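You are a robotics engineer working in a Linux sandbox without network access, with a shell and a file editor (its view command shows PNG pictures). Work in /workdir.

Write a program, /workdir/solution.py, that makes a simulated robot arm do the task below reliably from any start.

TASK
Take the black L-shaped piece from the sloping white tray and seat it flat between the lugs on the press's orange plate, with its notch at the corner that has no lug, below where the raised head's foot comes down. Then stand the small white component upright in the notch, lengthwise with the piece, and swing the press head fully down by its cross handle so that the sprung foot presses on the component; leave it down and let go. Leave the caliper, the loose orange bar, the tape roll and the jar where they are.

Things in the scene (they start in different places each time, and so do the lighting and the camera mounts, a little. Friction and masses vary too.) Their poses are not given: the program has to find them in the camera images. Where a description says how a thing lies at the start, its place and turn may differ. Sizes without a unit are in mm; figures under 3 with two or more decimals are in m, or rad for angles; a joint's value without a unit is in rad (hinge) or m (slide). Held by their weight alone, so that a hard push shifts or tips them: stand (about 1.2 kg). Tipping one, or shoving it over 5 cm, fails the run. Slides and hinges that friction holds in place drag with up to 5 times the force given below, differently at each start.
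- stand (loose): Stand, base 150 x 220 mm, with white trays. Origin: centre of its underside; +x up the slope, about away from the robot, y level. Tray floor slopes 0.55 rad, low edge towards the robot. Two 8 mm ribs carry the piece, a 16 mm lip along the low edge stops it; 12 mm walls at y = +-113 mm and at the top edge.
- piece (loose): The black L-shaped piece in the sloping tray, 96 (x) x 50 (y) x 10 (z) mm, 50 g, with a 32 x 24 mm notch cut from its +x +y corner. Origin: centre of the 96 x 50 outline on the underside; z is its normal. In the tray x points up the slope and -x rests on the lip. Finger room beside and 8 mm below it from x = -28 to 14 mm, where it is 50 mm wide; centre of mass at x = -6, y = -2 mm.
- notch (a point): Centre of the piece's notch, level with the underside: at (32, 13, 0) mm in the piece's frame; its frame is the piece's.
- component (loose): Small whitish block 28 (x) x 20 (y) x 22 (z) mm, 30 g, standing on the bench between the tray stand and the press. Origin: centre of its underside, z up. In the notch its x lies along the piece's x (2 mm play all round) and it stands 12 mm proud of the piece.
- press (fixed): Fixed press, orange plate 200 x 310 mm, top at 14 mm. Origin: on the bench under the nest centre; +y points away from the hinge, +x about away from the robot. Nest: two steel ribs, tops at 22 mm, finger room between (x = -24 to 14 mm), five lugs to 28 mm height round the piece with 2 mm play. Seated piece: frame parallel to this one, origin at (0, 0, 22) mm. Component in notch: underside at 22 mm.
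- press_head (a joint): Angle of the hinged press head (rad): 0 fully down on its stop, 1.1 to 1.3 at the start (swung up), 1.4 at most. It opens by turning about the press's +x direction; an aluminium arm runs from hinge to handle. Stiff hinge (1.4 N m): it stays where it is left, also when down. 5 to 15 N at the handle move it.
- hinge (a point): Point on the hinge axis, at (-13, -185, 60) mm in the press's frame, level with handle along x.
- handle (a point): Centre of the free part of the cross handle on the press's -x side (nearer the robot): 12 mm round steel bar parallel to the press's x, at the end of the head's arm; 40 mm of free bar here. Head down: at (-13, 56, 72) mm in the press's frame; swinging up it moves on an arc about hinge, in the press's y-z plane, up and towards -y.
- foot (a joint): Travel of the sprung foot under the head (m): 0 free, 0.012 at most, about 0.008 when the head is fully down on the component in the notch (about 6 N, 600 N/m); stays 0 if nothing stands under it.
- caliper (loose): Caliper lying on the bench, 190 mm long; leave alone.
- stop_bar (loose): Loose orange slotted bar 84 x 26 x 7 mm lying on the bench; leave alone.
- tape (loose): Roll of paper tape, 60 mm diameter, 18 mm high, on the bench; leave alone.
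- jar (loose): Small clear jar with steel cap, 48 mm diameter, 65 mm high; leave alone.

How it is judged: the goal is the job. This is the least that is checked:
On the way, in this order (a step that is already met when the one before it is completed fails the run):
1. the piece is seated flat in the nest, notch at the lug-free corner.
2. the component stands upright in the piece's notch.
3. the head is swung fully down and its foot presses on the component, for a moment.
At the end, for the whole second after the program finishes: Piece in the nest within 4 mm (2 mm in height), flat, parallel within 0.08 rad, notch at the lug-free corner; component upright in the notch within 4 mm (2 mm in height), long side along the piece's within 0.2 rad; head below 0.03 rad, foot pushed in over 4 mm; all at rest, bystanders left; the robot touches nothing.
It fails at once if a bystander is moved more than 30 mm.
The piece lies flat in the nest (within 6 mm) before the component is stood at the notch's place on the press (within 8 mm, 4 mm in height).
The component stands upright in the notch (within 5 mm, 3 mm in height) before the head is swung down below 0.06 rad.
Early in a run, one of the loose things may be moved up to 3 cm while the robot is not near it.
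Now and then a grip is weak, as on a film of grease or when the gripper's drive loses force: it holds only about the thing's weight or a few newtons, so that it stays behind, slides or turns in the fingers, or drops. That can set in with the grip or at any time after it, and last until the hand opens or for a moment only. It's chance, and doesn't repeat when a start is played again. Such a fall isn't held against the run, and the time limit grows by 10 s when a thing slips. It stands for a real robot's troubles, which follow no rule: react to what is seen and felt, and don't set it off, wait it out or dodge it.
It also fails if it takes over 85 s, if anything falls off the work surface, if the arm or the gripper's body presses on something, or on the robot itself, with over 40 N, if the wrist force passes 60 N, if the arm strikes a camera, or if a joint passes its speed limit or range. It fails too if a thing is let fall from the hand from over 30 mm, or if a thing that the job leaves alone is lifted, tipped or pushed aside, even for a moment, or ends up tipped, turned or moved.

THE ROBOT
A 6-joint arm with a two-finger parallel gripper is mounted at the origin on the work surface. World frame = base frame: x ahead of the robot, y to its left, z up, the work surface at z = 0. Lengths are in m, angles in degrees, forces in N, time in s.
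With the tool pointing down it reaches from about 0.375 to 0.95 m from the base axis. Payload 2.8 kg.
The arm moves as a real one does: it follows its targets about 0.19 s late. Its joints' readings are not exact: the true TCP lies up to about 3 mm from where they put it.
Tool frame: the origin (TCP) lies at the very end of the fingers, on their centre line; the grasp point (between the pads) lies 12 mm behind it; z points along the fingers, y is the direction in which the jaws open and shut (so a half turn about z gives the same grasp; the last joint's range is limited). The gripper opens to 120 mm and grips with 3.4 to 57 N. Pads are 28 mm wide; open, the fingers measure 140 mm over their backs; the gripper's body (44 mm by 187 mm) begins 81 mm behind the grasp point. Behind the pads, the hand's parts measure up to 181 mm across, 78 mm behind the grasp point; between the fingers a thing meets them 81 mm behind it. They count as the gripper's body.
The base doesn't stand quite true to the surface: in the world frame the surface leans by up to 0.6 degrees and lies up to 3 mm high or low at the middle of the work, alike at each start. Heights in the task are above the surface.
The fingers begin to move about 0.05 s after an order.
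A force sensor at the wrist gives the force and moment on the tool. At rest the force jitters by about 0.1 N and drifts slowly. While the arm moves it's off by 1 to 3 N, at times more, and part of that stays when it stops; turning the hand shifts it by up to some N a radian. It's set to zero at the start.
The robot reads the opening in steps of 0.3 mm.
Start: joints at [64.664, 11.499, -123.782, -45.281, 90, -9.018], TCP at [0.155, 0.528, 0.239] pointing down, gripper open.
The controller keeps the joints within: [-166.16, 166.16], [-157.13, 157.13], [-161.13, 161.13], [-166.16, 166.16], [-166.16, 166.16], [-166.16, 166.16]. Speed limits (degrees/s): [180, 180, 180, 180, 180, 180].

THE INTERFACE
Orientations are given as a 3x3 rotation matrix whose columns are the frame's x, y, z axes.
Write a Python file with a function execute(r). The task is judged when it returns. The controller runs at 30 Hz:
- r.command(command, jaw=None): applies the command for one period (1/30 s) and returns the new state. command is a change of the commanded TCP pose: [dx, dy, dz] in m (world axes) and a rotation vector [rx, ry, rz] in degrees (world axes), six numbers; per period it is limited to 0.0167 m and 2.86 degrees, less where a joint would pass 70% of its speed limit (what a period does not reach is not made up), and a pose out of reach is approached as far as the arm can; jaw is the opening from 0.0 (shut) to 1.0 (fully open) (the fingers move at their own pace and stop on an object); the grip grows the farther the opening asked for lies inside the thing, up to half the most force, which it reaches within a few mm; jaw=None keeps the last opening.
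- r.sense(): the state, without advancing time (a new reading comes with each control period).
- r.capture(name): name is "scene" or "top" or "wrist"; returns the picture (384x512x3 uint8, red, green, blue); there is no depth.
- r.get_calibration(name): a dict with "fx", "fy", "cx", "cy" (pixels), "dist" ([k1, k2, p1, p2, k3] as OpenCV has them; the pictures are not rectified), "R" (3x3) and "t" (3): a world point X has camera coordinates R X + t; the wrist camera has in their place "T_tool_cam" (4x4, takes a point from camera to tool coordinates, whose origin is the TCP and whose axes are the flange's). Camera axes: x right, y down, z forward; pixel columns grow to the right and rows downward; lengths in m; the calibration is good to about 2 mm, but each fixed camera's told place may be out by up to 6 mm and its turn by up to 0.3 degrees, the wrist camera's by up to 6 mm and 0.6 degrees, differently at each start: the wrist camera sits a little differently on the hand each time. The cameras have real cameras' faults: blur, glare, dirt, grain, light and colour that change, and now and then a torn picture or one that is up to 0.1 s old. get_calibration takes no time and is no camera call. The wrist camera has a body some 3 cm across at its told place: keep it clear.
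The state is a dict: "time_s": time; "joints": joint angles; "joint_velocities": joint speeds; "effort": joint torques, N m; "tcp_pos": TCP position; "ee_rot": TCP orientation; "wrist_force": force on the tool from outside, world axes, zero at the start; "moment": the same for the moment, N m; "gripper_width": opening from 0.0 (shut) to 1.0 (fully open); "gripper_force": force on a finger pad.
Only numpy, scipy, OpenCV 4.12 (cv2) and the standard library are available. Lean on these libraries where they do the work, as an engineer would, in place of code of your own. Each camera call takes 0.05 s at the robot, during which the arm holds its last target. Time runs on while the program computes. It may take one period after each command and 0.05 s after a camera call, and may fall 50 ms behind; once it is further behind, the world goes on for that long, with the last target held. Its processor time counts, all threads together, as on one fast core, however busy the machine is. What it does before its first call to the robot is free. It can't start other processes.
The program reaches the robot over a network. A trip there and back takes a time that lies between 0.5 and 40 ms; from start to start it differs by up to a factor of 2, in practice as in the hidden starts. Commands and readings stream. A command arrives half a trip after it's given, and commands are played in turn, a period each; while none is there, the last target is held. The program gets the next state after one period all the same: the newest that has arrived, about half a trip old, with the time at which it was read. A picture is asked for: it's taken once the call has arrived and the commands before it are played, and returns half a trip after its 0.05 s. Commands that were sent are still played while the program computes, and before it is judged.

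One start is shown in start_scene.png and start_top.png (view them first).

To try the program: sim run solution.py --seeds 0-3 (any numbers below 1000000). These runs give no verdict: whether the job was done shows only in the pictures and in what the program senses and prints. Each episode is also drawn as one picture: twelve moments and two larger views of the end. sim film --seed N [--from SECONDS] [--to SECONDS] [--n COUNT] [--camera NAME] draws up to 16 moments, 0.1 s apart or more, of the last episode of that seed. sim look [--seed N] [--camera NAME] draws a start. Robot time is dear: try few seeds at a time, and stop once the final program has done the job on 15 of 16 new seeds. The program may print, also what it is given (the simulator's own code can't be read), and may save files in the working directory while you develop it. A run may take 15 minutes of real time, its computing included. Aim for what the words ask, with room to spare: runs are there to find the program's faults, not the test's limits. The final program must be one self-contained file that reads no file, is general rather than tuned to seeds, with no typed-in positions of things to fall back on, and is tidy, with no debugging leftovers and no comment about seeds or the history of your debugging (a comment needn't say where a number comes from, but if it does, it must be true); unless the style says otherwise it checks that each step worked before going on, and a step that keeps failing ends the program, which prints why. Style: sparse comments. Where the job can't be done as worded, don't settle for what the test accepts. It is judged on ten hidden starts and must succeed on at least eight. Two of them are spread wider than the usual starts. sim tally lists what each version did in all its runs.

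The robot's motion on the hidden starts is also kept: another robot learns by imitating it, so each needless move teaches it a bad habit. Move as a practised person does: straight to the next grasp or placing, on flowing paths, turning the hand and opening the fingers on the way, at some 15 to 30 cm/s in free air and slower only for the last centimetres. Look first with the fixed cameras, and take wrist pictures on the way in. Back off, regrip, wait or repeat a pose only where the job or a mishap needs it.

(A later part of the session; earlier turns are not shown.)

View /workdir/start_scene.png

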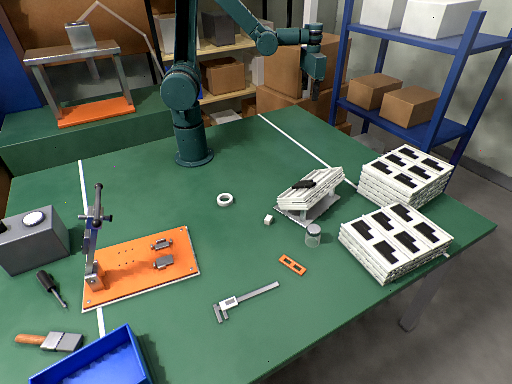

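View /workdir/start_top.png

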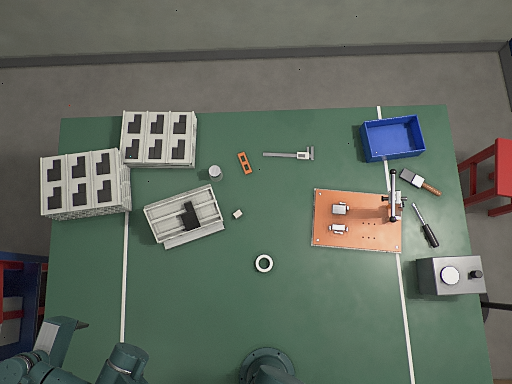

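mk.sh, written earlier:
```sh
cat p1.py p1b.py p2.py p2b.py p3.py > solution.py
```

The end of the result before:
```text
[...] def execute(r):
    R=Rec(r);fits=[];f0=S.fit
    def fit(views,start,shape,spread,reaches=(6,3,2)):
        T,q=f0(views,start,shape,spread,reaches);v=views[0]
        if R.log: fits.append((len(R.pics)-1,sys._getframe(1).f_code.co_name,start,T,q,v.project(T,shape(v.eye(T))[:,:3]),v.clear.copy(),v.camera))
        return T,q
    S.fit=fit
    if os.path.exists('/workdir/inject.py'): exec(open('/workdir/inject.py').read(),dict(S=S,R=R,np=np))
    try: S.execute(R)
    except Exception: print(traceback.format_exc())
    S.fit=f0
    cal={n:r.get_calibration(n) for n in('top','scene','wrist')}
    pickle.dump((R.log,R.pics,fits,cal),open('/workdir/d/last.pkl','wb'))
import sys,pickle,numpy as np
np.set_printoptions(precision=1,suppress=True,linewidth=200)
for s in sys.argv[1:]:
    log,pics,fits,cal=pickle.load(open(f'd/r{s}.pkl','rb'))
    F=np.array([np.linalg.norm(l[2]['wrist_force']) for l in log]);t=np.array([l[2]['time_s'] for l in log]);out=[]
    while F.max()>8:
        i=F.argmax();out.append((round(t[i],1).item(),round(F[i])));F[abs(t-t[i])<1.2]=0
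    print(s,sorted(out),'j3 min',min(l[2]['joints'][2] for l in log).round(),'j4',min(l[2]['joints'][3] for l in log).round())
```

```bash
cd /workdir && sed -n 345,440p p3.py; python3 plan.py
```

```text
    def see_nest(self, view):
        piece = self.see_held_piece(view)
        view.hide(piece, np.vstack([raised(PIECE, 0), raised(PIECE, PIECE_HEIGHT)]))
        start = slide(view, level(self.press), PRESS_EDGES[::2], 16 * MM, 16 * MM, 2 * MM)
        spread = [4 * MM, 4 * MM, 2 * MM, 0.3 * DEG, 0.3 * DEG, 1.5 * DEG]
        return fit([view], start, lambda eye: PRESS_EDGES, spread, (6, 3, 2))

    def see_piece_in_nest(self, view):
        start = slide(view, self.press @ SEAT, PIECE_NEUTRAL, 24 * MM, 14 * MM, 2 * MM)
        spread = [1.5 * MM, 1.5 * MM, MM, 0.01, 0.01, 0.02]
        return fit([view], start, piece_top_edges, spread, (4, 3, 2))

    def is_seated(self, piece):
        return np.all(np.abs(offset(self.press @ SEAT, piece))
                      < [4 * MM, 3.3 * MM, 3.5 * MM, 0.06, 0.05, 0.07])

    def between_lugs(self, piece):
        """The nearest pose that the nest allows."""
        x, y, _, _, _, yaw = offset(self.press @ SEAT, piece)
        return self.press @ SEAT @ frame(*np.clip([x, y], -2 * MM, 2 * MM), 0, np.clip(yaw, -0.03, 0.03))

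    def seat_piece(self):
        self.pick_piece()
        self.place_piece()

    def pick_piece(self):
        arm = self.arm
        if self.over_press(self.piece):
            hover = shifted(self.piece_grasp(), self.on_press(0, 30, 45))
        else:
            hover = backed_off(self.piece_grasp(), 70 * MM)
        middle = (arm.target[:3, 3] + 3 * hover[:3, 3]) / 4
        rise = min(0.05, 0.25 * norm(hover[:3, 3] - arm.target[:3, 3]))
        arm.move(hover, [middle + rise * UP], opening=85 * MM)
        arm.settle(0.02)
        self.piece = self.look(self.see_piece, "the piece", 0.5, self.piece if self.disturbed else None)
        grasp = self.piece_grasp()
        via = [backed_off(grasp, d * MM)[:3, 3] for d in (42, 30)]
        self.take(grasp, via, 50 * MM, 76 * MM)
        self.held = squared(inv(arm.tool) @ self.piece)

    def place_piece(self):
        arm = self.arm
        lift = arm.target[:3, 3] + 60 * MM * self.piece[:3, 2]
        via = [lift, lift + 40 * MM * UP, self.press[:3, 3] + self.on_press(0, 140, 100)]
        from_press = self.over_press(self.piece)
        for _ in range(2):
            hover = shifted(self.press @ SEAT @ inv(self.held), self.on_press(0, 35, 32))
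            arm.move(hover, [arm.target[:3, 3] + 35 * MM * UP] if from_press else via, turn=(0.12, 0.9))
            arm.settle()
            self.press = self.look(self.see_nest, "the nest", 0.35)
            # Coming in from the side, the arm runs on a little.
            goal = shifted(self.press @ SEAT @ inv(self.held), self.on_press(0, 0.6, 0))
            arm.reach(shifted(goal, 10 * MM * UP), [goal[:3, 3] + 24 * MM * UP], 0.12, CREEP)
            left = arm.lower(goal, 4.5 * MM)
            print("piece left", round(left / MM, 1))
            on_lug = left > 3.8 * MM
            if not on_lug:
                break
            from_press = True
        self.piece = arm.tool @ self.held
        arm.release(70 * MM)

        seen, quality = self.see_piece_in_nest(self.wrist_view())
        print("seated", offset(self.press @ SEAT, seen) / MM, round(quality, 2), "put", offset(self.press @ SEAT, self.piece)[:2] / MM)
        if on_lug or quality < 0.4 or not self.is_seated(seen):
            raise Mishap("the piece does not lie between the lugs")
        self.piece = self.between_lugs(self.piece)

    def put_back(self, opening):
        """Open the hand, first setting down whatever it still holds. Returns where that was."""
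        arm = self.arm
        arm.settle()
        if arm.held_width:
            arm.lower(shifted(arm.target, -0.1 * UP), 0.0)
        place = arm.tool[:3, 3] if arm.lost_at is None else arm.lost_at
        arm.lost_at = None
        arm.release(opening)
        return place

    def recover_piece(self):
        arm = self.arm
        place = self.put_back(85 * MM)
        grasp = self.piece_grasp()
        if norm(place - grasp[:3, 3]) < 45 * MM and not (self.disturbed or self.over_press(grasp)):
            hover = backed_off(grasp, 70 * MM)
            arm.move(hover, [backed_off(arm.target, 20 * MM)[:3, 3]])
            arm.settle()
            piece, quality = self.see_piece(self.wrist_view())
            if quality > 0.75:
                self.piece = piece
                return False
        view, ground = self.survey_from_above(place)
        yaws = np.arange(-180, 180, 12) * DEG
        starts = search(view, self.tray, PIECE, PIECE_HEIGHT, -GREY, 0.1, yaws, 4 * MM, 2)
        for colour in (-GREY, -SATURATION):
0 head 3 pb tray 29 lp j3 -147 lp j4 -131 j6 26 v [40. 62. 42. 83. 25. 63.] h across 0.0 lean -0 press [ 500.5 -123.3] T 12.8
1 head 6 pb tray 32 pb j3 -148 pp j4 -130 j6 52 v [35. 45. 27. 78. 20. 73.] lp across 0.0 lean -0 press [571.1 -88.4] T 13.5
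2 head 4 lb tray 39 lp j3 -147 pp j4 -132 j6 36 v [38. 51. 28. 76. 20. 30.] lp across 0.0 lean -0 press [ 547.5 -194.2] T 13.1
3 head 4 lb tray 42 lp j3 -149 lp j4 -134 j6 40 v [35. 68. 30. 84. 20. 29.] pp across 0.0 lean -0 press [ 480.1 -130.7] T 12.8
4 head 4 pb tray 5 lp j3 -155 pp j4 -146 j6 40 v [41. 62. 36. 98. 20. 79.] lp across 0.0 lean -0 press [ 565.2 -150.6] T 13.3
5 head 4 lb tray 28 pb j3 -144 pp j4 -126 j6 46 v [33. 55. 28. 68. 21. 31.] pp across 0.0 lean -0 press [ 507.1 -233.6] T 13.8
6 head 4 lb tray 44 lp j3 -154 lp j4 -143 j6 66 v [45. 65. 38. 80. 28. 46.] pp across 0.0 lean -0 press [ 527.4 -187.3] T 14.1
7 head 0 pb tray 46 pp j3 -156 lp j4 -141 j6 42 v [ 41.  97.  46. 113.  20.  46.] h across 0.0 lean 0 press [ 391.9 -158.1] T 13.4
8 head 4 lb tray 37 lp j3 -154 lp j4 -144 j6 38 v [ 40.  64.  36. 102.  22.  91.] pp across 0.0 lean -0 press [ 467.8 -210.1] T 13.5
9 head 4 lb tray 29 pb j3 -152 lp j4 -139 j6 69 v [37. 59. 30. 86. 22. 93.] pb across 0.0 lean -0 press [ 459.2 -273.2] T 15.0
10 head 4 lb tray 44 lp j3 -155 pp j4 -149 j6 44 v [47. 65. 37. 97. 25. 85.] lp across 0.0 lean -0 press [ 524.7 -209.8] T 13.9
11 head 0 pb tray 45 lp j3 -157 lp j4 -116 j6 72 v [44. 73. 36. 82. 23. 86.] lb across 0.0 lean -16 press [ 419.  -237.8] T 15.3
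12 head 3 pb tray 42 lp j3 -152 lp j4 -133 j6 61 v [42. 70. 35. 89. 30. 81.] h across 0.0 lean -0 press [ 467.4 -132.9] T 14.2
13 head 4 lb tray 40 lp j3 -146 pp j4 -134 j6 38 v [38. 60. 34. 78. 23. 47.] pp across 0.0 lean -0 press [ 575.6 -106.3] T 13.2
14 head 0 pb tray 17 lp j3 -152 pp j4 -117 j6 55 v [36. 52. 47. 87. 28. 52.] lp across 0.0 lean -16 press [ 555.4 -133.8] T 13.2
15 head 1 pb tray 43 pp j3 -148 lp j4 -130 j6 58 v [36. 74. 39. 91. 19. 53.] h across 0.0 lean -0 press [466.9 -85.7] T 13.2
16 head 4 lb tray 21 pb j3 -156 lp j4 -146 j6 40 v [ 48.  93.  39. 144.  31.  97.] pb across 0.0 lean -0 press [ 479.7 -122.3] T 13.5
17 head 0 lp tray 32 lp j3 -155 lp j4 -118 j6 27 v [ 40.  81.  43. 102.  17.  31.] h across 0.0 lean -20 press [ 428.9 -138.5] T 12.9
18 head 4 lb tray 46 lp j3 -155 lp j4 -137 j6 95 v [42. 68. 31. 84. 26. 53.] h across 0.0 lean -0 press [ 422.6 -257. ] T 15.1
19 head 4 pb tray 40 lp j3 -152 lp j4 -133 j6 54 v [44. 58. 29. 73. 32. 77.] lb across 0.0 lean -0 press [ 506.7 -182.6] T 14.4
20 head 4 lb tray 40 lp j3 -153 pp j4 -144 j6 41 v [41. 62. 36. 98. 20. 57.] pp across 0.0 lean 0 press [ 504.1 -184.2] T 12.7
21 head 3 pb tray 34 piece j3 -148 pp j4 -131 j6 123 v [35. 44. 50. 86. 18. 64.] lp across 1.6 lean 0 press [ 502.7 -114.4] T 14.8
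22 head 4 lb tray 39 lp j3 -146 pp j4 -134 j6 36 v [36. 54. 30. 87. 20. 82.] pp across 0.0 lean -0 press [ 540.5 -155. ] T 13.0
23 head 2 pb tray 48 pp j3 -155 h j4 -127 j6 41 v [ 38.  96.  40. 113.  20.  37.] h across 0.0 lean -0 press [ 385.4 -174.9] T 13.5
24 head 4 lb tray 22 pb j3 -157 lp j4 -147 j6 44 v [44. 69. 38. 90. 23. 56.] pp across 0.0 lean -0 press [ 488.6 -252.8] T 14.5
25 head 4 lb tray 41 lp j3 -157 lp j4 -143 j6 68 v [ 41.  86.  36. 104.  21.  84.] h across 0.0 lean 0 press [ 421.3 -133.1] T 14.0
26 head 4 lb tray 12 lp j3 -154 lp j4 -108 j6 33 v [37. 50. 58. 84. 28. 71.] pb across 0.0 lean -28 press [ 577.8 -193.6] T 13.4
27 head 4 pb tray 41 lp j3 -152 lp j4 -134 j6 120 v [37. 50. 35. 72. 21. 65.] pp across 1.6 lean -0 press [ 430.2 -140.4] T 15.6
28 head 4 lb tray 22 lp j3 -141 lp j4 -124 j6 82 v [38. 46. 26. 65. 31. 82.] pb across 0.0 lean -0 press [ 612. -135.] T 14.8
29 head 4 lb tray 47 lp j3 -155 pp j4 -144 j6 72 v [37. 76. 33. 94. 19. 85.] h across 0.0 lean -0 press [ 433.9 -175.7] T 14.2
30 head 4 lb tray 44 lp j3 -156 lp j4 -142 j6 78 v [44. 62. 35. 78. 30. 84.] pb across 0.0 lean -0 press [ 505.2 -219.7] T 15.2
31 head 4 pb tray 41 lp j3 -153 lp j4 -136 j6 75 v [ 38.  80.  39. 100.  19.  88.] h across 0.0 lean -0 press [ 421.5 -170.1] T 14.5
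32 head 1 pb tray 29 pb j3 -148 lp j4 -128 j6 38 v [33. 74. 45. 90. 20. 32.] h across 0.0 lean 0 press [ 446. -165.] T 13.9
33 head 4 lb tray 44 lp j3 -152 lp j4 -134 j6 38 v [43. 61. 31. 76. 29. 40.] h across 0.0 lean -0 press [ 500.4 -161.2] T 13.5
34 head 4 lb tray 46 lp j3 -156 lp j4 -145 j6 84 v [ 43.  74.  40. 104.  21.  45.] pp across 0.0 lean 0 press [ 442.1 -201.6] T 14.6
35 head 4 lb tray 41 lp j3 -153 lp j4 -103 j6 70 v [35. 55. 48. 75. 31. 78.] lb across 0.0 lean -24 press [ 526.  -171.8] T 14.0
36 head 4 lb tray 4 lp j3 -154 lp j4 -106 j6 68 v [37. 63. 49. 83. 29. 76.] h across 0.0 lean -24 press [ 499.6 -119.5] T 13.9
37 head 4 lb tray 43 lp j3 -147 pb j4 -130 j6 28 v [34. 52. 31. 79. 18. 29.] pp across 0.0 lean -0 press [ 553.3 -201.1] T 13.7
38 head 0 pb tray 43 pp j3 -157 lp j4 -141 j6 67 v [39. 71. 29. 87. 21. 85.] pp across 0.0 lean -4 press [ 412.8 -261. ] T 14.7
39 head 2 pb tray 29 lp j3 -153 pp j4 -141 j6 37 v [36. 66. 44. 98. 18. 75.] lp across 0.0 lean 0 press [ 486.  -127.2] T 13.3
40 head 4 lb tray 33 lp j3 -150 pp j4 -137 j6 88 v [40. 55. 32. 81. 19. 55.] lp across 0.0 lean -0 press [ 521.9 -189.1] T 14.4
41 head 2 pb tray 46 lp j3 -151 lp j4 -133 j6 40 v [34. 74. 42. 89. 20. 32.] h across 0.0 lean 0 press [ 463.5 -114.4] T 13.0
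42 head 4 lb tray 37 lp j3 -157 lp j4 -150 j6 24 v [ 44.  94.  48. 129.  25.  36.] pp across 0.0 lean -0 press [ 541.1 -249.9] T 14.4
43 head 4 lb tray 19 lp j3 -157 lp j4 -143 j6 50 v [51. 53. 38. 68. 34. 85.] lb across 0.0 lean 0 press [ 594.8 -319.3] T 15.2
44 head 3 pb tray 29 lb j3 -157 lp j4 -131 j6 59 v [40. 81. 43. 86. 22. 39.] h across 0.0 lean -0 press [ 358.5 -287.7] T 16.4
45 head 2 pb tray 38 lp j3 -150 pp j4 -138 j6 34 v [36. 70. 46. 88. 18. 43.] h across 0.0 lean -0 press [ 457.3 -171.4] T 13.4
46 head 4 lb tray 13 lp j3 -151 pb j4 -127 j6 66 v [34. 46. 37. 94. 15. 59.] lp across 0.0 lean 0 press [ 599.8 -115.4] T 14.1
47 head 4 lb tray 39 lp j3 -157 lp j4 -123 j6 97 v [ 44.  96.  40. 113.  20.  53.] h across 0.0 lean -12 press [ 365.6 -214.8] T 15.5
48 head 2 pb tray 45 pp j3 -157 lp j4 -123 j6 97 v [ 39.  97.  39. 109.  30.  48.] h across 0.0 lean -0 press [ 381.6 -156.4] T 15.1
49 head 4 lb tray 40 pp j3 -146 lp j4 -128 j6 81 v [36. 66. 34. 85. 23. 52.] h across 0.0 lean -0 press [ 488. -123.] T 14.8
50 head 4 lb tray 39 lp j3 -147 lp j4 -138 j6 22 v [ 39.  79.  46. 115.  19.  41.] pp across 0.0 lean 0 press [ 617.  -106.2] T 13.1
51 head 4 lb tray 32 lp j3 -151 pp j4 -145 j6 39 v [43. 71. 40. 98. 22. 73.] pp across 0.0 lean -0 press [ 616.4 -261.3] T 14.2
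52 head 4 lb tray 18 lp j3 -145 lp j4 -126 j6 50 v [43. 40. 43. 58. 30. 46.] lp across 0.0 lean -0 press [ 623.  -308.8] T 14.3
53 head 4 lb tray 40 lp j3 -135 pb j4 -115 j6 49 v [36. 45. 29. 62. 18. 64.] pb across 0.0 lean -0 press [ 582.7 -239.7] T 15.2
54 head 2 pb tray 40 pp j3 -157 pp j4 -141 j6 57 v [39. 59. 36. 87. 24. 88.] lb across 0.0 lean -0 press [ 507.  -296.9] T 14.8
55 head 4 lb tray 33 lp j3 -142 lp j4 -117 j6 66 v [39. 47. 31. 59. 30. 91.] pb across 0.0 lean -0 press [ 551.8 -269.3] T 15.5
56 head 4 pb tray 42 lp j3 -157 lp j4 -134 j6 114 v [42. 58. 47. 69. 25. 85.] lb across 1.6 lean -0 press [ 368.9 -131.3] T 15.9
57 head 1 pb tray 38 lp j3 -157 lp j4 -133 j6 65 v [45. 73. 36. 75. 25. 50.] h across 0.0 lean -0 press [ 372.1 -301.7] T 14.9
58 head 4 lb tray 40 pp j3 -148 lp j4 -130 j6 38 v [32. 72. 30. 94. 20. 31.] pp across 0.0 lean -0 press [477.2 -65.3] T 12.8
59 head 1 lp tray 4 lp j3 -154 pp j4 -119 j6 118 v [35. 43. 54. 91. 18. 66.] lp across 1.6 lean -16 press [ 580.3 -171.6] T 15.2
60 head 4 lb tray 27 lp j3 -135 pp j4 -110 j6 64 v [35. 43. 24. 59. 27. 50.] lp across 0.0 lean 0 press [ 630.1 -142.1] T 14.0
61 head 0 lp tray 0 lp j3 -152 lp j4 -110 j6 71 v [34. 48. 50. 76. 29. 74.] lp across 0.0 lean -20 press [594.  -60.8] T 13.6
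62 head 4 lb tray 45 pp j3 -155 pb j4 -135 j6 57 v [ 50.  64.  32.  86.  22. 101.] lb across 0.0 lean -0 press [ 434.  -270.4] T 14.4
63 head 7 lp tray 39 lp j3 -152 pb j4 -121 j6 82 v [33. 42. 40. 76. 12. 53.] lb across 0.0 lean -0 press [ 552.4 -225.7] T 14.9
64 head 4 lb tray 37 lp j3 -157 lp j4 -127 j6 81 v [43. 60. 40. 97. 21. 85.] pp across 0.0 lean -12 press [ 517.1 -262.2] T 15.2
65 head 3 pb tray 45 pp j3 -143 pp j4 -123 j6 51 v [34. 54. 29. 65. 22. 80.] lb across 0.0 lean -0 press [ 522.3 -217.5] T 13.9
66 head 4 lb tray 38 lp j3 -141 pb j4 -119 j6 72 v [31. 41. 36. 65. 18. 69.] pb across 0.0 lean 0 press [ 620.3 -231.1] T 15.1
67 head 2 pb tray 33 pb j3 -154 lp j4 -141 j6 43 v [ 41.  94.  47. 120.  21.  53.] h across 0.0 lean -0 press [407.3 -66.4] T 13.6
68 head 3 pb tray 40 pp j3 -147 lp j4 -125 j6 58 v [33. 65. 36. 77. 21. 37.] pp across 0.0 lean 0 press [ 467.4 -198.6] T 14.7
69 head 4 lb tray 35 lp j3 -154 pb j4 -135 j6 37 v [ 40.  50.  65. 130.  20.  66.] pb across 0.0 lean -12 press [ 574.5 -297.5] T 13.7
70 head 3 pb tray 44 lp j3 -149 h j4 -122 j6 96 v [ 36.  83.  55. 106.  20.  79.] h across 0.0 lean -0 press [ 429.4 -104. ] T 15.2
71 head 4 lb tray 24 lp j3 -156 lp j4 -146 j6 38 v [50. 68. 40. 82. 31. 41.] pp across 0.0 lean -0 press [ 510.8 -145.3] T 13.4
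72 head 4 lb tray 19 pb j3 -154 lp j4 -146 j6 30 v [ 42.  77.  41. 107.  20.  33.] pp across 0.0 lean -0 press [ 506.  -199.7] T 14.3
73 head 0 lp tray 14 lp j3 -155 lp j4 -114 j6 30 v [36. 45. 51. 78. 19. 73.] pb across 0.0 lean -20 press [ 602.4 -193.5] T 13.5
74 head 4 lb tray 38 lp j3 -152 lp j4 -130 j6 59 v [37. 65. 36. 69. 22. 38.] h across 0.0 lean -0 press [ 407.5 -302.5] T 14.4
75 head 2 pb tray 44 lp j3 -152 lp j4 -138 j6 40 v [35. 72. 35. 92. 20. 86.] pp across 0.0 lean -0 press [ 456.6 -154.3] T 13.3
76 head 4 lb tray 40 pp j3 -157 pp j4 -144 j6 32 v [40. 64. 40. 99. 26. 33.] pp across 0.0 lean -0 press [ 632.5 -251.9] T 14.8
77 head 4 lb tray 40 pp j3 -148 lp j4 -133 j6 27 v [35. 55. 29. 74. 24. 35.] pp across 0.0 lean -0 press [ 522.3 -282.8] T 14.9
78 head 4 lb tray 21 lp j3 -143 pb j4 -118 j6 36 v [37. 42. 30. 57. 29. 41.] h across 0.0 lean -0 press [ 610.5 -237.8] T 14.9
79 head 3 pb tray 28 lp j3 -155 lp j4 -142 j6 44 v [47. 60. 39. 77. 30. 43.] h across 0.0 lean -0 press [ 484.4 -214.3] T 13.9
80 head 4 lb tray 37 lp j3 -149 lp j4 -121 j6 48 v [37. 70. 37. 81. 21. 33.] h across 0.0 lean -0 press [ 389.2 -298.2] T 15.4
81 head 0 pb tray 36 lp j3 -156 lp j4 -118 j6 22 v [ 42.  79.  38. 102.  16.  35.] h across 0.0 lean -16 press [445.2 -88.6] T 12.9
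82 head 7 lp tray 18 lp j3 -150 lp j4 -139 j6 33 v [43. 49. 33. 68. 26. 42.] lp across 0.0 lean -0 press [ 550.8 -318.3] T 15.0
83 head 3 pb tray 34 pb j3 -154 lp j4 -133 j6 60 v [43. 47. 34. 59. 24. 88.] pb across 0.0 lean -0 press [ 419.3 -282.6] T 15.7
84 head 4 lb tray 4 pb j3 -147 pp j4 -130 j6 78 v [35. 57. 46. 76. 18. 62.] lp across 0.0 lean -0 press [ 507.9 -199.3] T 15.6
85 head 4 lb tray 31 lp j3 -149 lp j4 -141 j6 80 v [41. 61. 36. 81. 22. 52.] pp across 0.0 lean -0 press [ 586.9 -271.3] T 14.8
86 head 4 lb tray 36 lp j3 -156 lp j4 -123 j6 66 v [45. 70. 38. 80. 32. 95.] lb across 0.0 lean -0 press [ 372.7 -317.6] T 16.0
87 head 2 pb tray 39 lp j3 -152 lp j4 -133 j6 67 v [38. 60. 49. 75. 26. 82.] lb across 0.0 lean -0 press [ 464.3 -256.7] T 15.1
88 head 4 lb tray 39 lp j3 -145 pp j4 -127 j6 63 v [36. 48. 25. 67. 21. 84.] pb across 0.0 lean 0 press [ 549.8 -262.7] T 14.9
89 head 7 lp tray 40 pp j3 -149 pb j4 -117 j6 32 v [36. 48. 39. 60. 15. 67.] pb across 0.0 lean -0 press [ 432.3 -123.5] T 13.5
```

```bash
cd /workdir && python3 - <<'E'
s=open('plan.py').read()
s=s.replace("(13,110,14))),ph))","(13,110,14))),ph,tuple((apply(inv(P),T[:3,3])*1e3).round().tolist())))")
s=s.replace("        if norm(T[:3,3]-pc[:3,3])>.045:","        if ph=='pb' and T[2,3]<.07: dp.append(boxd(apply(inv(P)@T,np.array([(x,sg*(w/2e-3+y),z) for x in(-14,0,14) for sg in(1,-1) for y in(0,5,10) for z in range(-30,1,3)])*MM),(0,0,27),(48,25,5)))\n        if norm(T[:3,3]-pc[:3,3])>.045:")
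s=s.replace("(64,117,26)),ph))","(64,117,26)),ph,tuple((apply(inv(tr),T[:3,3])*1e3).round().tolist())))")
s=s.replace("    if bad or k<2: print(k,","    bad|=min(dp)<.005\n    if bad or k<2: print(k,min(dh)[2],min(dt)[2:],'fp %.0f'%(min(dp)*1e3),")
open('plan.py','w').write(s)
from ed import rep
rep('p1.py','BLOCK_PITCH = 12 * DEG','BLOCK_PITCH = 14 * DEG')
rep('p3.py','frame(z=15.5 * MM, yaw=across','frame(z=16 * MM, yaw=across',
"via = [here + 45 * MM * UP, self.clear_of_head(here) + 70 * MM * UP] + via","via = [here + self.on_press(0, 8, 28), self.clear_of_head(here) + 40 * MM * UP] + via",
"arm.release(70 * MM)","arm.release(80 * MM)")
E
sh mk.sh; python3 plan.py
```

```text
0 (-0.0, 18.0, 55.0) ((-7.0, -156.0, 39.0),) fp 7 head 3 pb tray 29 lp j3 -147 lp j4 -131 j6 26 v [40. 62. 42. 83. 25. 63.] h across 0.0 lean -0 press [ 500.5 -123.3] T 12.8
1 (-5.0, 10.0, 45.0) ((-21.0, -167.0, -6.0),) fp 7 head 6 pb tray 32 pb j3 -148 pp j4 -130 j6 52 v [35. 45. 27. 78. 20. 73.] lp across 0.0 lean -0 press [571.1 -88.4] T 13.5
2 (35.0, 16.0, 52.0) ((-17.0, -157.0, 48.0),) fp 8 head 4 lb tray 39 lp j3 -147 pp j4 -132 j6 36 v [38. 51. 28. 76. 20. 30.] lp across 0.0 lean -0 press [ 547.5 -194.2] T 13.1
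3 (35.0, 15.0, 51.0) ((-12.0, -23.0, 48.0),) fp 8 head 4 lb tray 42 lp j3 -149 lp j4 -134 j6 40 v [35. 68. 30. 84. 20. 29.] pp across 0.0 lean -0 press [ 480.1 -130.7] T 12.8
4 (-3.0, 14.0, 50.0) ((34.0, -154.0, 14.0),) fp 8 head 4 pb tray 5 lp j3 -155 pp j4 -146 j6 40 v [41. 62. 36. 98. 20. 79.] lp across 0.0 lean -0 press [ 565.2 -150.6] T 13.3
5 (35.0, 16.0, 52.0) ((-61.0, -182.0, 19.0),) fp 8 head 4 lb tray 28 pb j3 -144 pp j4 -126 j6 46 v [33. 55. 28. 68. 21. 31.] pp across 0.0 lean -0 press [ 507.1 -233.6] T 13.8
6 (35.0, 16.0, 52.0) ((-13.0, -14.0, 50.0),) fp 8 head 4 lb tray 44 lp j3 -154 lp j4 -143 j6 66 v [45. 65. 38. 80. 28. 46.] pp across 0.0 lean -0 press [ 527.4 -187.3] T 14.1
7 (3.0, 15.0, 53.0) ((-15.0, 30.0, 52.0),) fp 7 head 0 pb tray 46 pp j3 -156 lp j4 -141 j6 42 v [ 41.  97.  46. 113.  20.  46.] h across 0.0 lean 0 press [ 391.9 -158.1] T 13.4
8 (35.0, 16.0, 52.0) ((-5.0, -23.0, 43.0),) fp 7 head 4 lb tray 37 lp j3 -154 lp j4 -144 j6 38 v [ 40.  64.  36. 102.  22.  91.] pp across 0.0 lean -0 press [ 467.8 -210.1] T 13.5
9 (35.0, 15.0, 51.0) ((-169.0, -116.0, 14.0),) fp 8 head 4 lb tray 29 pb j3 -152 lp j4 -139 j6 69 v [37. 59. 30. 86. 22. 93.] pb across 0.0 lean -0 press [ 459.2 -273.2] T 15.0
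10 (35.0, 16.0, 52.0) ((-8.0, -163.0, 50.0),) fp 8 head 4 lb tray 44 lp j3 -155 pp j4 -149 j6 44 v [47. 65. 37. 97. 25. 85.] lp across 0.0 lean -0 press [ 524.7 -209.8] T 13.9
11 (-3.0, 10.0, 48.0) ((-6.0, 15.0, 55.0),) fp 6 head 0 pb tray 45 lp j3 -157 lp j4 -116 j6 72 v [44. 73. 36. 82. 23. 86.] lb across 0.0 lean -16 press [ 419.  -237.8] T 15.3
12 (-2.0, 14.0, 49.0) ((-11.0, -40.0, 48.0),) fp 8 head 3 pb tray 42 lp j3 -152 lp j4 -133 j6 61 v [42. 70. 35. 89. 30. 81.] h across 0.0 lean -0 press [ 467.4 -132.9] T 14.2
13 (35.0, 15.0, 51.0) ((3.0, -156.0, 48.0),) fp 7 head 4 lb tray 40 lp j3 -146 pp j4 -134 j6 38 v [38. 60. 34. 78. 23. 47.] pp across 0.0 lean -0 press [ 575.6 -106.3] T 13.2
14 (-5.0, 6.0, 43.0) ((-7.0, -149.0, 34.0),) fp 8 head 0 pb tray 17 lp j3 -152 pp j4 -117 j6 55 v [36. 52. 47. 87. 28. 52.] lp across 0.0 lean -16 press [ 555.4 -133.8] T 13.2
15 (1.0, 17.0, 55.0) ((-10.0, -24.0, 49.0),) fp 7 head 1 pb tray 43 pp j3 -148 lp j4 -130 j6 58 v [36. 74. 39. 91. 19. 53.] h across 0.0 lean -0 press [466.9 -85.7] T 13.2
16 (35.0, 15.0, 52.0) ((-79.0, -231.0, -41.0),) fp 7 head 4 lb tray 21 pb j3 -156 lp j4 -146 j6 40 v [ 48.  93.  39. 144.  31.  97.] pb across 0.0 lean -0 press [ 479.7 -122.3] T 13.5
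17 (-6.0, 10.0, 46.0) ((-23.0, -155.0, 49.0),) fp 7 head 0 lp tray 32 lp j3 -155 lp j4 -118 j6 27 v [ 40.  81.  43. 102.  17.  31.] h across 0.0 lean -20 press [ 428.9 -138.5] T 12.9
18 (35.0, 15.0, 51.0) ((-17.0, -21.0, 52.0),) fp 7 head 4 lb tray 46 lp j3 -155 lp j4 -137 j6 95 v [42. 68. 31. 84. 26. 53.] h across 0.0 lean -0 press [ 422.6 -257. ] T 15.1
19 (-3.0, 14.0, 50.0) ((1.0, -159.0, 47.0),) fp 8 head 4 pb tray 40 lp j3 -152 lp j4 -133 j6 54 v [44. 58. 29. 73. 32. 77.] lb across 0.0 lean -0 press [ 506.7 -182.6] T 14.4
20 (35.0, 16.0, 52.0) ((-3.0, -52.0, 46.0),) fp 8 head 4 lb tray 40 lp j3 -153 pp j4 -144 j6 41 v [41. 62. 36. 98. 20. 57.] pp across 0.0 lean 0 press [ 504.1 -184.2] T 12.7
21 (-2.0, 13.0, 50.0) () fp 8 head 3 pb tray 34 piece j3 -148 pp j4 -131 j6 123 v [35. 44. 50. 86. 18. 64.] lp across 1.6 lean 0 press [ 502.7 -114.4] T 14.8
22 (35.0, 15.0, 52.0) ((-9.0, 28.0, 45.0),) fp 7 head 4 lb tray 39 lp j3 -146 pp j4 -134 j6 36 v [36. 54. 30. 87. 20. 82.] pp across 0.0 lean -0 press [ 540.5 -155. ] T 13.0
23 (1.0, 19.0, 54.0) ((-10.0, 33.0, 54.0),) fp 7 head 2 pb tray 48 pp j3 -155 h j4 -127 j6 41 v [ 38.  96.  40. 113.  20.  37.] h across 0.0 lean -0 press [ 385.4 -174.9] T 13.5
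24 (35.0, 15.0, 52.0) ((3.0, -244.0, -91.0),) fp 6 head 4 lb tray 22 pb j3 -157 lp j4 -147 j6 44 v [44. 69. 38. 90. 23. 56.] pp across 0.0 lean -0 press [ 488.6 -252.8] T 14.5
25 (35.0, 15.0, 52.0) ((-11.0, -34.0, 47.0),) fp 8 head 4 lb tray 41 lp j3 -157 lp j4 -143 j6 68 v [ 41.  86.  36. 104.  21.  84.] h across 0.0 lean 0 press [ 421.3 -133.1] T 14.0
26 (35.0, 15.0, 51.0) ((23.0, -144.0, 29.0),) fp 7 head 4 lb tray 12 lp j3 -154 lp j4 -108 j6 33 v [37. 50. 58. 84. 28. 71.] pb across 0.0 lean -28 press [ 577.8 -193.6] T 13.4
27 (-2.0, 15.0, 49.0) ((-11.0, 7.0, 47.0),) fp 8 head 4 pb tray 41 lp j3 -152 lp j4 -134 j6 120 v [37. 50. 35. 72. 21. 65.] pp across 1.6 lean -0 press [ 430.2 -140.4] T 15.6
28 (35.0, 15.0, 52.0) ((36.0, -165.0, 26.0),) fp 7 head 4 lb tray 22 lp j3 -141 lp j4 -124 j6 82 v [38. 46. 26. 65. 31. 82.] pb across 0.0 lean -0 press [ 612. -135.] T 14.8
29 (35.0, 15.0, 52.0) ((-17.0, -51.0, 53.0),) fp 7 head 4 lb tray 47 lp j3 -155 pp j4 -144 j6 72 v [37. 76. 33. 94. 19. 85.] h across 0.0 lean -0 press [ 433.9 -175.7] T 14.2
30 (35.0, 16.0, 52.0) ((-10.0, 1.0, 50.0),) fp 8 head 4 lb tray 44 lp j3 -156 lp j4 -142 j6 78 v [44. 62. 35. 78. 30. 84.] pb across 0.0 lean -0 press [ 505.2 -219.7] T 15.2
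31 (-3.0, 15.0, 48.0) ((-6.0, -55.0, 47.0),) fp 8 head 4 pb tray 41 lp j3 -153 lp j4 -136 j6 75 v [ 38.  80.  39. 100.  19.  88.] h across 0.0 lean -0 press [ 421.5 -170.1] T 14.5
32 (-0.0, 13.0, 48.0) ((34.0, -245.0, -110.0),) fp 8 head 1 pb tray 29 pb j3 -148 lp j4 -128 j6 38 v [33. 74. 45. 90. 20. 32.] h across 0.0 lean 0 press [ 446. -165.] T 13.9
33 (35.0, 16.0, 52.0) ((-13.0, -38.0, 50.0),) fp 8 head 4 lb tray 44 lp j3 -152 lp j4 -134 j6 38 v [43. 61. 31. 76. 29. 40.] h across 0.0 lean -0 press [ 500.4 -161.2] T 13.5
34 (35.0, 16.0, 52.0) ((-7.0, 1.0, 52.0),) fp 8 head 4 lb tray 46 lp j3 -156 lp j4 -145 j6 84 v [ 43.  74.  40. 104.  21.  45.] pp across 0.0 lean 0 press [ 442.1 -201.6] T 14.6
35 (35.0, 15.0, 52.0) ((-8.0, -163.0, 54.0),) fp 8 head 4 lb tray 41 lp j3 -153 lp j4 -103 j6 70 v [35. 55. 48. 75. 31. 78.] lb across 0.0 lean -24 press [ 526.  -171.8] T 14.0
36 (35.0, 16.0, 52.0) ((21.0, -149.0, 22.0),) fp 7 head 4 lb tray 4 lp j3 -154 lp j4 -106 j6 68 v [37. 63. 49. 83. 29. 76.] h across 0.0 lean -24 press [ 499.6 -119.5] T 13.9
37 (35.0, 16.0, 52.0) ((-12.0, -29.0, 49.0),) fp 7 head 4 lb tray 43 lp j3 -147 pb j4 -130 j6 28 v [34. 52. 31. 79. 18. 29.] pp across 0.0 lean -0 press [ 553.3 -201.1] T 13.7
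38 (-5.0, 7.0, 41.0) ((-7.0, -31.0, 50.0),) fp 8 head 0 pb tray 43 pp j3 -157 lp j4 -141 j6 67 v [39. 71. 29. 87. 21. 85.] pp across 0.0 lean -4 press [ 412.8 -261. ] T 14.7
39 (2.0, 17.0, 55.0) ((-60.0, -158.0, 43.0),) fp 7 head 2 pb tray 29 lp j3 -153 pp j4 -141 j6 37 v [36. 66. 44. 98. 18. 75.] lp across 0.0 lean 0 press [ 486.  -127.2] T 13.3
40 (35.0, 15.0, 52.0) ((-19.0, -164.0, 41.0),) fp 8 head 4 lb tray 33 lp j3 -150 pp j4 -137 j6 88 v [40. 55. 32. 81. 19. 55.] lp across 0.0 lean -0 press [ 521.9 -189.1] T 14.4
41 (-1.0, 14.0, 50.0) ((-14.0, -28.0, 52.0),) fp 8 head 2 pb tray 46 lp j3 -151 lp j4 -133 j6 40 v [34. 74. 42. 89. 20. 32.] h across 0.0 lean 0 press [ 463.5 -114.4] T 13.0
42 (35.0, 16.0, 52.0) ((-3.0, 8.0, 43.0),) fp 6 head 4 lb tray 37 lp j3 -157 lp j4 -150 j6 24 v [ 44.  94.  48. 129.  25.  36.] pp across 0.0 lean -0 press [ 541.1 -249.9] T 14.4
43 (35.0, 15.0, 52.0) ((75.0, -155.0, 24.0),) fp 6 head 4 lb tray 19 lp j3 -157 lp j4 -143 j6 50 v [51. 53. 38. 68. 34. 85.] lb across 0.0 lean 0 press [ 594.8 -319.3] T 15.2
44 (-2.0, 11.0, 42.0) ((109.0, -211.0, -123.0),) fp 6 head 3 pb tray 29 lb j3 -157 lp j4 -131 j6 59 v [40. 81. 43. 86. 22. 39.] h across 0.0 lean -0 press [ 358.5 -287.7] T 16.4
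45 (2.0, 18.0, 53.0) ((-5.0, -46.0, 44.0),) fp 7 head 2 pb tray 38 lp j3 -150 pp j4 -138 j6 34 v [36. 70. 46. 88. 18. 43.] h across 0.0 lean -0 press [ 457.3 -171.4] T 13.4
46 (35.0, 16.0, 52.0) ((-17.0, -160.0, 21.0),) fp 7 head 4 lb tray 13 lp j3 -151 pb j4 -127 j6 66 v [34. 46. 37. 94. 15. 59.] lp across 0.0 lean 0 press [ 599.8 -115.4] T 14.1
47 (35.0, 15.0, 51.0) ((6.0, -30.0, 48.0),) fp 7 head 4 lb tray 39 lp j3 -157 lp j4 -123 j6 97 v [ 44.  96.  40. 113.  20.  53.] h across 0.0 lean -12 press [ 365.6 -214.8] T 15.5
48 (-1.0, 14.0, 49.0) ((-6.0, 36.0, 51.0),) fp 8 head 2 pb tray 45 pp j3 -157 lp j4 -123 j6 97 v [ 39.  97.  39. 109.  30.  48.] h across 0.0 lean -0 press [ 381.6 -156.4] T 15.1
49 (35.0, 15.0, 52.0) ((-6.0, -31.0, 46.0),) fp 7 head 4 lb tray 40 pp j3 -146 lp j4 -128 j6 81 v [36. 66. 34. 85. 23. 52.] h across 0.0 lean -0 press [ 488. -123.] T 14.8
50 (35.0, 16.0, 52.0) ((-2.0, 3.0, 45.0),) fp 7 head 4 lb tray 39 lp j3 -147 lp j4 -138 j6 22 v [ 39.  79.  46. 115.  19.  41.] pp across 0.0 lean 0 press [ 617.  -106.2] T 13.1
51 (35.0, 15.0, 52.0) ((19.0, -147.0, 39.0),) fp 8 head 4 lb tray 32 lp j3 -151 pp j4 -145 j6 39 v [43. 71. 40. 98. 22. 73.] pp across 0.0 lean -0 press [ 616.4 -261.3] T 14.2
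52 (35.0, 15.0, 52.0) ((47.0, -159.0, 23.0),) fp 7 head 4 lb tray 18 lp j3 -145 lp j4 -126 j6 50 v [43. 40. 43. 58. 30. 46.] lp across 0.0 lean -0 press [ 623.  -308.8] T 14.3
53 (35.0, 15.0, 52.0) ((-8.0, -50.0, 46.0),) fp 7 head 4 lb tray 40 lp j3 -135 pb j4 -115 j6 49 v [36. 45. 29. 62. 18. 64.] pb across 0.0 lean -0 press [ 582.7 -239.7] T 15.2
54 (-0.0, 15.0, 48.0) ((-6.0, -25.0, 46.0),) fp 8 head 2 pb tray 40 pp j3 -157 pp j4 -141 j6 57 v [39. 59. 36. 87. 24. 88.] lb across 0.0 lean -0 press [ 507.  -296.9] T 14.8
55 (35.0, 15.0, 52.0) ((1.0, -34.0, 39.0),) fp 6 head 4 lb tray 33 lp j3 -142 lp j4 -117 j6 66 v [39. 47. 31. 59. 30. 91.] pb across 0.0 lean -0 press [ 551.8 -269.3] T 15.5
56 (-3.0, 10.0, 43.0) ((-8.0, -51.0, 48.0),) fp 6 head 4 pb tray 42 lp j3 -157 lp j4 -134 j6 114 v [42. 58. 47. 69. 25. 85.] lb across 1.6 lean -0 press [ 368.9 -131.3] T 15.9
57 (0.0, 14.0, 48.0) ((-6.0, -21.0, 44.0),) fp 8 head 1 pb tray 38 lp j3 -157 lp j4 -133 j6 65 v [45. 73. 36. 75. 25. 50.] h across 0.0 lean -0 press [ 372.1 -301.7] T 14.9
58 (35.0, 16.0, 52.0) ((-6.0, -16.0, 46.0),) fp 7 head 4 lb tray 40 pp j3 -148 lp j4 -130 j6 38 v [32. 72. 30. 94. 20. 31.] pp across 0.0 lean -0 press [477.2 -65.3] T 12.8
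59 (-6.0, 7.0, 43.0) ((39.0, -152.0, 18.0),) fp 8 head 1 lp tray 4 lp j3 -154 pp j4 -119 j6 118 v [35. 43. 54. 91. 18. 66.] lp across 1.6 lean -16 press [ 580.3 -171.6] T 15.2
60 (35.0, 15.0, 52.0) ((14.0, -159.0, 34.0),) fp 8 head 4 lb tray 27 lp j3 -135 pp j4 -110 j6 64 v [35. 43. 24. 59. 27. 50.] lp across 0.0 lean 0 press [ 630.1 -142.1] T 14.0
61 (-6.0, 7.0, 43.0) ((46.0, -148.0, 11.0),) fp 8 head 0 lp tray 0 lp j3 -152 lp j4 -110 j6 71 v [34. 48. 50. 76. 29. 74.] lp across 0.0 lean -20 press [594.  -60.8] T 13.6
62 (35.0, 15.0, 52.0) ((-6.0, -26.0, 51.0),) fp 8 head 4 lb tray 45 pp j3 -155 pb j4 -135 j6 57 v [ 50.  64.  32.  86.  22. 101.] lb across 0.0 lean -0 press [ 434.  -270.4] T 14.4
63 (-6.0, 10.0, 42.0) ((-7.0, 8.0, 45.0),) fp 7 head 7 lp tray 39 lp j3 -152 pb j4 -121 j6 82 v [33. 42. 40. 76. 12. 53.] lb across 0.0 lean -0 press [ 552.4 -225.7] T 14.9
64 (35.0, 15.0, 52.0) ((1.0, -45.0, 46.0),) fp 8 head 4 lb tray 37 lp j3 -157 lp j4 -127 j6 81 v [43. 60. 40. 97. 21. 85.] pp across 0.0 lean -12 press [ 517.1 -262.2] T 15.2
65 (0.0, 19.0, 55.0) ((-6.0, 17.0, 51.0),) fp 7 head 3 pb tray 45 pp j3 -143 pp j4 -123 j6 51 v [34. 54. 29. 65. 22. 80.] lb across 0.0 lean -0 press [ 522.3 -217.5] T 13.9
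66 (35.0, 16.0, 52.0) ((-4.0, -16.0, 44.0),) fp 7 head 4 lb tray 38 lp j3 -141 pb j4 -119 j6 72 v [31. 41. 36. 65. 18. 69.] pb across 0.0 lean 0 press [ 620.3 -231.1] T 15.1
67 (-1.0, 14.0, 49.0) ((112.0, -201.0, -158.0),) fp 8 head 2 pb tray 33 pb j3 -154 lp j4 -141 j6 43 v [ 41.  94.  47. 120.  21.  53.] h across 0.0 lean -0 press [407.3 -66.4] T 13.6
68 (-2.0, 16.0, 48.0) ((-6.0, -26.0, 46.0),) fp 8 head 3 pb tray 40 pp j3 -147 lp j4 -125 j6 58 v [33. 65. 36. 77. 21. 37.] pp across 0.0 lean 0 press [ 467.4 -198.6] T 14.7
69 (35.0, 15.0, 52.0) ((-6.0, 22.0, 44.0),) fp 8 head 4 lb tray 35 lp j3 -154 pb j4 -135 j6 37 v [ 40.  50.  65. 130.  20.  66.] pb across 0.0 lean -12 press [ 574.5 -297.5] T 13.7
70 (3.0, 19.0, 52.0) ((-12.0, 5.0, 50.0),) fp 7 head 3 pb tray 44 lp j3 -149 h j4 -122 j6 96 v [ 36.  83.  55. 106.  20.  79.] h across 0.0 lean -0 press [ 429.4 -104. ] T 15.2
71 (35.0, 16.0, 52.0) ((35.0, -151.0, 33.0),) fp 7 head 4 lb tray 24 lp j3 -156 lp j4 -146 j6 38 v [50. 68. 40. 82. 31. 41.] pp across 0.0 lean -0 press [ 510.8 -145.3] T 13.4
72 (35.0, 16.0, 52.0) ((-23.0, -182.0, -5.0),) fp 8 head 4 lb tray 19 pb j3 -154 lp j4 -146 j6 30 v [ 42.  77.  41. 107.  20.  33.] pp across 0.0 lean -0 press [ 506.  -199.7] T 14.3
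73 (-6.0, 10.0, 46.0) ((25.0, -150.0, 30.0),) fp 6 head 0 lp tray 14 lp j3 -155 lp j4 -114 j6 30 v [36. 45. 51. 78. 19. 73.] pb across 0.0 lean -20 press [ 602.4 -193.5] T 13.5
74 (35.0, 15.0, 52.0) ((-10.0, -14.0, 44.0),) fp 8 head 4 lb tray 38 lp j3 -152 lp j4 -130 j6 59 v [37. 65. 36. 69. 22. 38.] h across 0.0 lean -0 press [ 407.5 -302.5] T 14.4
75 (0.0, 18.0, 54.0) ((-9.0, -13.0, 50.0),) fp 7 head 2 pb tray 44 lp j3 -152 lp j4 -138 j6 40 v [35. 72. 35. 92. 20. 86.] pp across 0.0 lean -0 press [ 456.6 -154.3] T 13.3
76 (35.0, 15.0, 52.0) ((-6.0, 1.0, 46.0),) fp 7 head 4 lb tray 40 pp j3 -157 pp j4 -144 j6 32 v [40. 64. 40. 99. 26. 33.] pp across 0.0 lean -0 press [ 632.5 -251.9] T 14.8
77 (35.0, 16.0, 52.0) ((-6.0, 40.0, 46.0),) fp 8 head 4 lb tray 40 pp j3 -148 lp j4 -133 j6 27 v [35. 55. 29. 74. 24. 35.] pp across 0.0 lean -0 press [ 522.3 -282.8] T 14.9
78 (35.0, 15.0, 52.0) ((32.0, -160.0, 27.0),) fp 6 head 4 lb tray 21 lp j3 -143 pb j4 -118 j6 36 v [37. 42. 30. 57. 29. 41.] h across 0.0 lean -0 press [ 610.5 -237.8] T 14.9
79 (-2.0, 15.0, 49.0) ((21.0, -161.0, 35.0),) fp 8 head 3 pb tray 28 lp j3 -155 lp j4 -142 j6 44 v [47. 60. 39. 77. 30. 43.] h across 0.0 lean -0 press [ 484.4 -214.3] T 13.9
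80 (35.0, 16.0, 52.0) ((-13.0, 8.0, 43.0),) fp 6 head 4 lb tray 37 lp j3 -149 lp j4 -121 j6 48 v [37. 70. 37. 81. 21. 33.] h across 0.0 lean -0 press [ 389.2 -298.2] T 15.4
81 (-4.0, 10.0, 48.0) ((-0.0, -153.0, 49.0),) fp 6 head 0 pb tray 36 lp j3 -156 lp j4 -118 j6 22 v [ 42.  79.  38. 102.  16.  35.] h across 0.0 lean -16 press [445.2 -88.6] T 12.9
82 (-6.0, 10.0, 42.0) ((40.0, -162.0, 22.0),) fp 6 head 7 lp tray 18 lp j3 -150 lp j4 -139 j6 33 v [43. 49. 33. 68. 26. 42.] lp across 0.0 lean -0 press [ 550.8 -318.3] T 15.0
83 (-1.0, 15.0, 47.0) ((69.0, -165.0, -62.0),) fp 8 head 3 pb tray 34 pb j3 -154 lp j4 -133 j6 60 v [43. 47. 34. 59. 24. 88.] pb across 0.0 lean -0 press [ 419.3 -282.6] T 15.7
84 (35.0, 15.0, 52.0) ((62.0, -177.0, -93.0),) fp 7 head 4 lb tray 4 pb j3 -147 pp j4 -130 j6 78 v [35. 57. 46. 76. 18. 62.] lp across 0.0 lean -0 press [ 507.9 -199.3] T 15.6
85 (35.0, 15.0, 51.0) ((14.0, -148.0, 40.0),) fp 8 head 4 lb tray 31 lp j3 -149 lp j4 -141 j6 80 v [41. 61. 36. 81. 22. 52.] pp across 0.0 lean -0 press [ 586.9 -271.3] T 14.8
86 (35.0, 15.0, 51.0) ((-1.0, -37.0, 42.0),) fp 6 head 4 lb tray 36 lp j3 -156 lp j4 -123 j6 66 v [45. 70. 38. 80. 32. 95.] lb across 0.0 lean -0 press [ 372.7 -317.6] T 16.0
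87 (2.0, 18.0, 53.0) ((-6.0, -63.0, 45.0),) fp 7 head 2 pb tray 39 lp j3 -152 lp j4 -133 j6 67 v [38. 60. 49. 75. 26. 82.] lb across 0.0 lean -0 press [ 464.3 -256.7] T 15.1
88 (35.0, 16.0, 52.0) ((-4.0, -54.0, 45.0),) fp 7 head 4 lb tray 39 lp j3 -145 pp j4 -127 j6 63 v [36. 48. 25. 67. 21. 84.] pb across 0.0 lean 0 press [ 549.8 -262.7] T 14.9
89 (-6.0, 10.0, 42.0) ((-6.0, -0.0, 46.0),) fp 7 head 7 lp tray 40 pp j3 -149 pb j4 -117 j6 32 v [36. 48. 39. 60. 15. 67.] pb across 0.0 lean -0 press [ 432.3 -123.5] T 13.5
Traceback (most recent call last):
  File "<stdin>", line 8, in <module>
  File "/workdir/ed.py", line 7, in rep
    assert a in s,a
           ^^^^^^
AssertionError: BLOCK_PITCH = 12 * DEG
```

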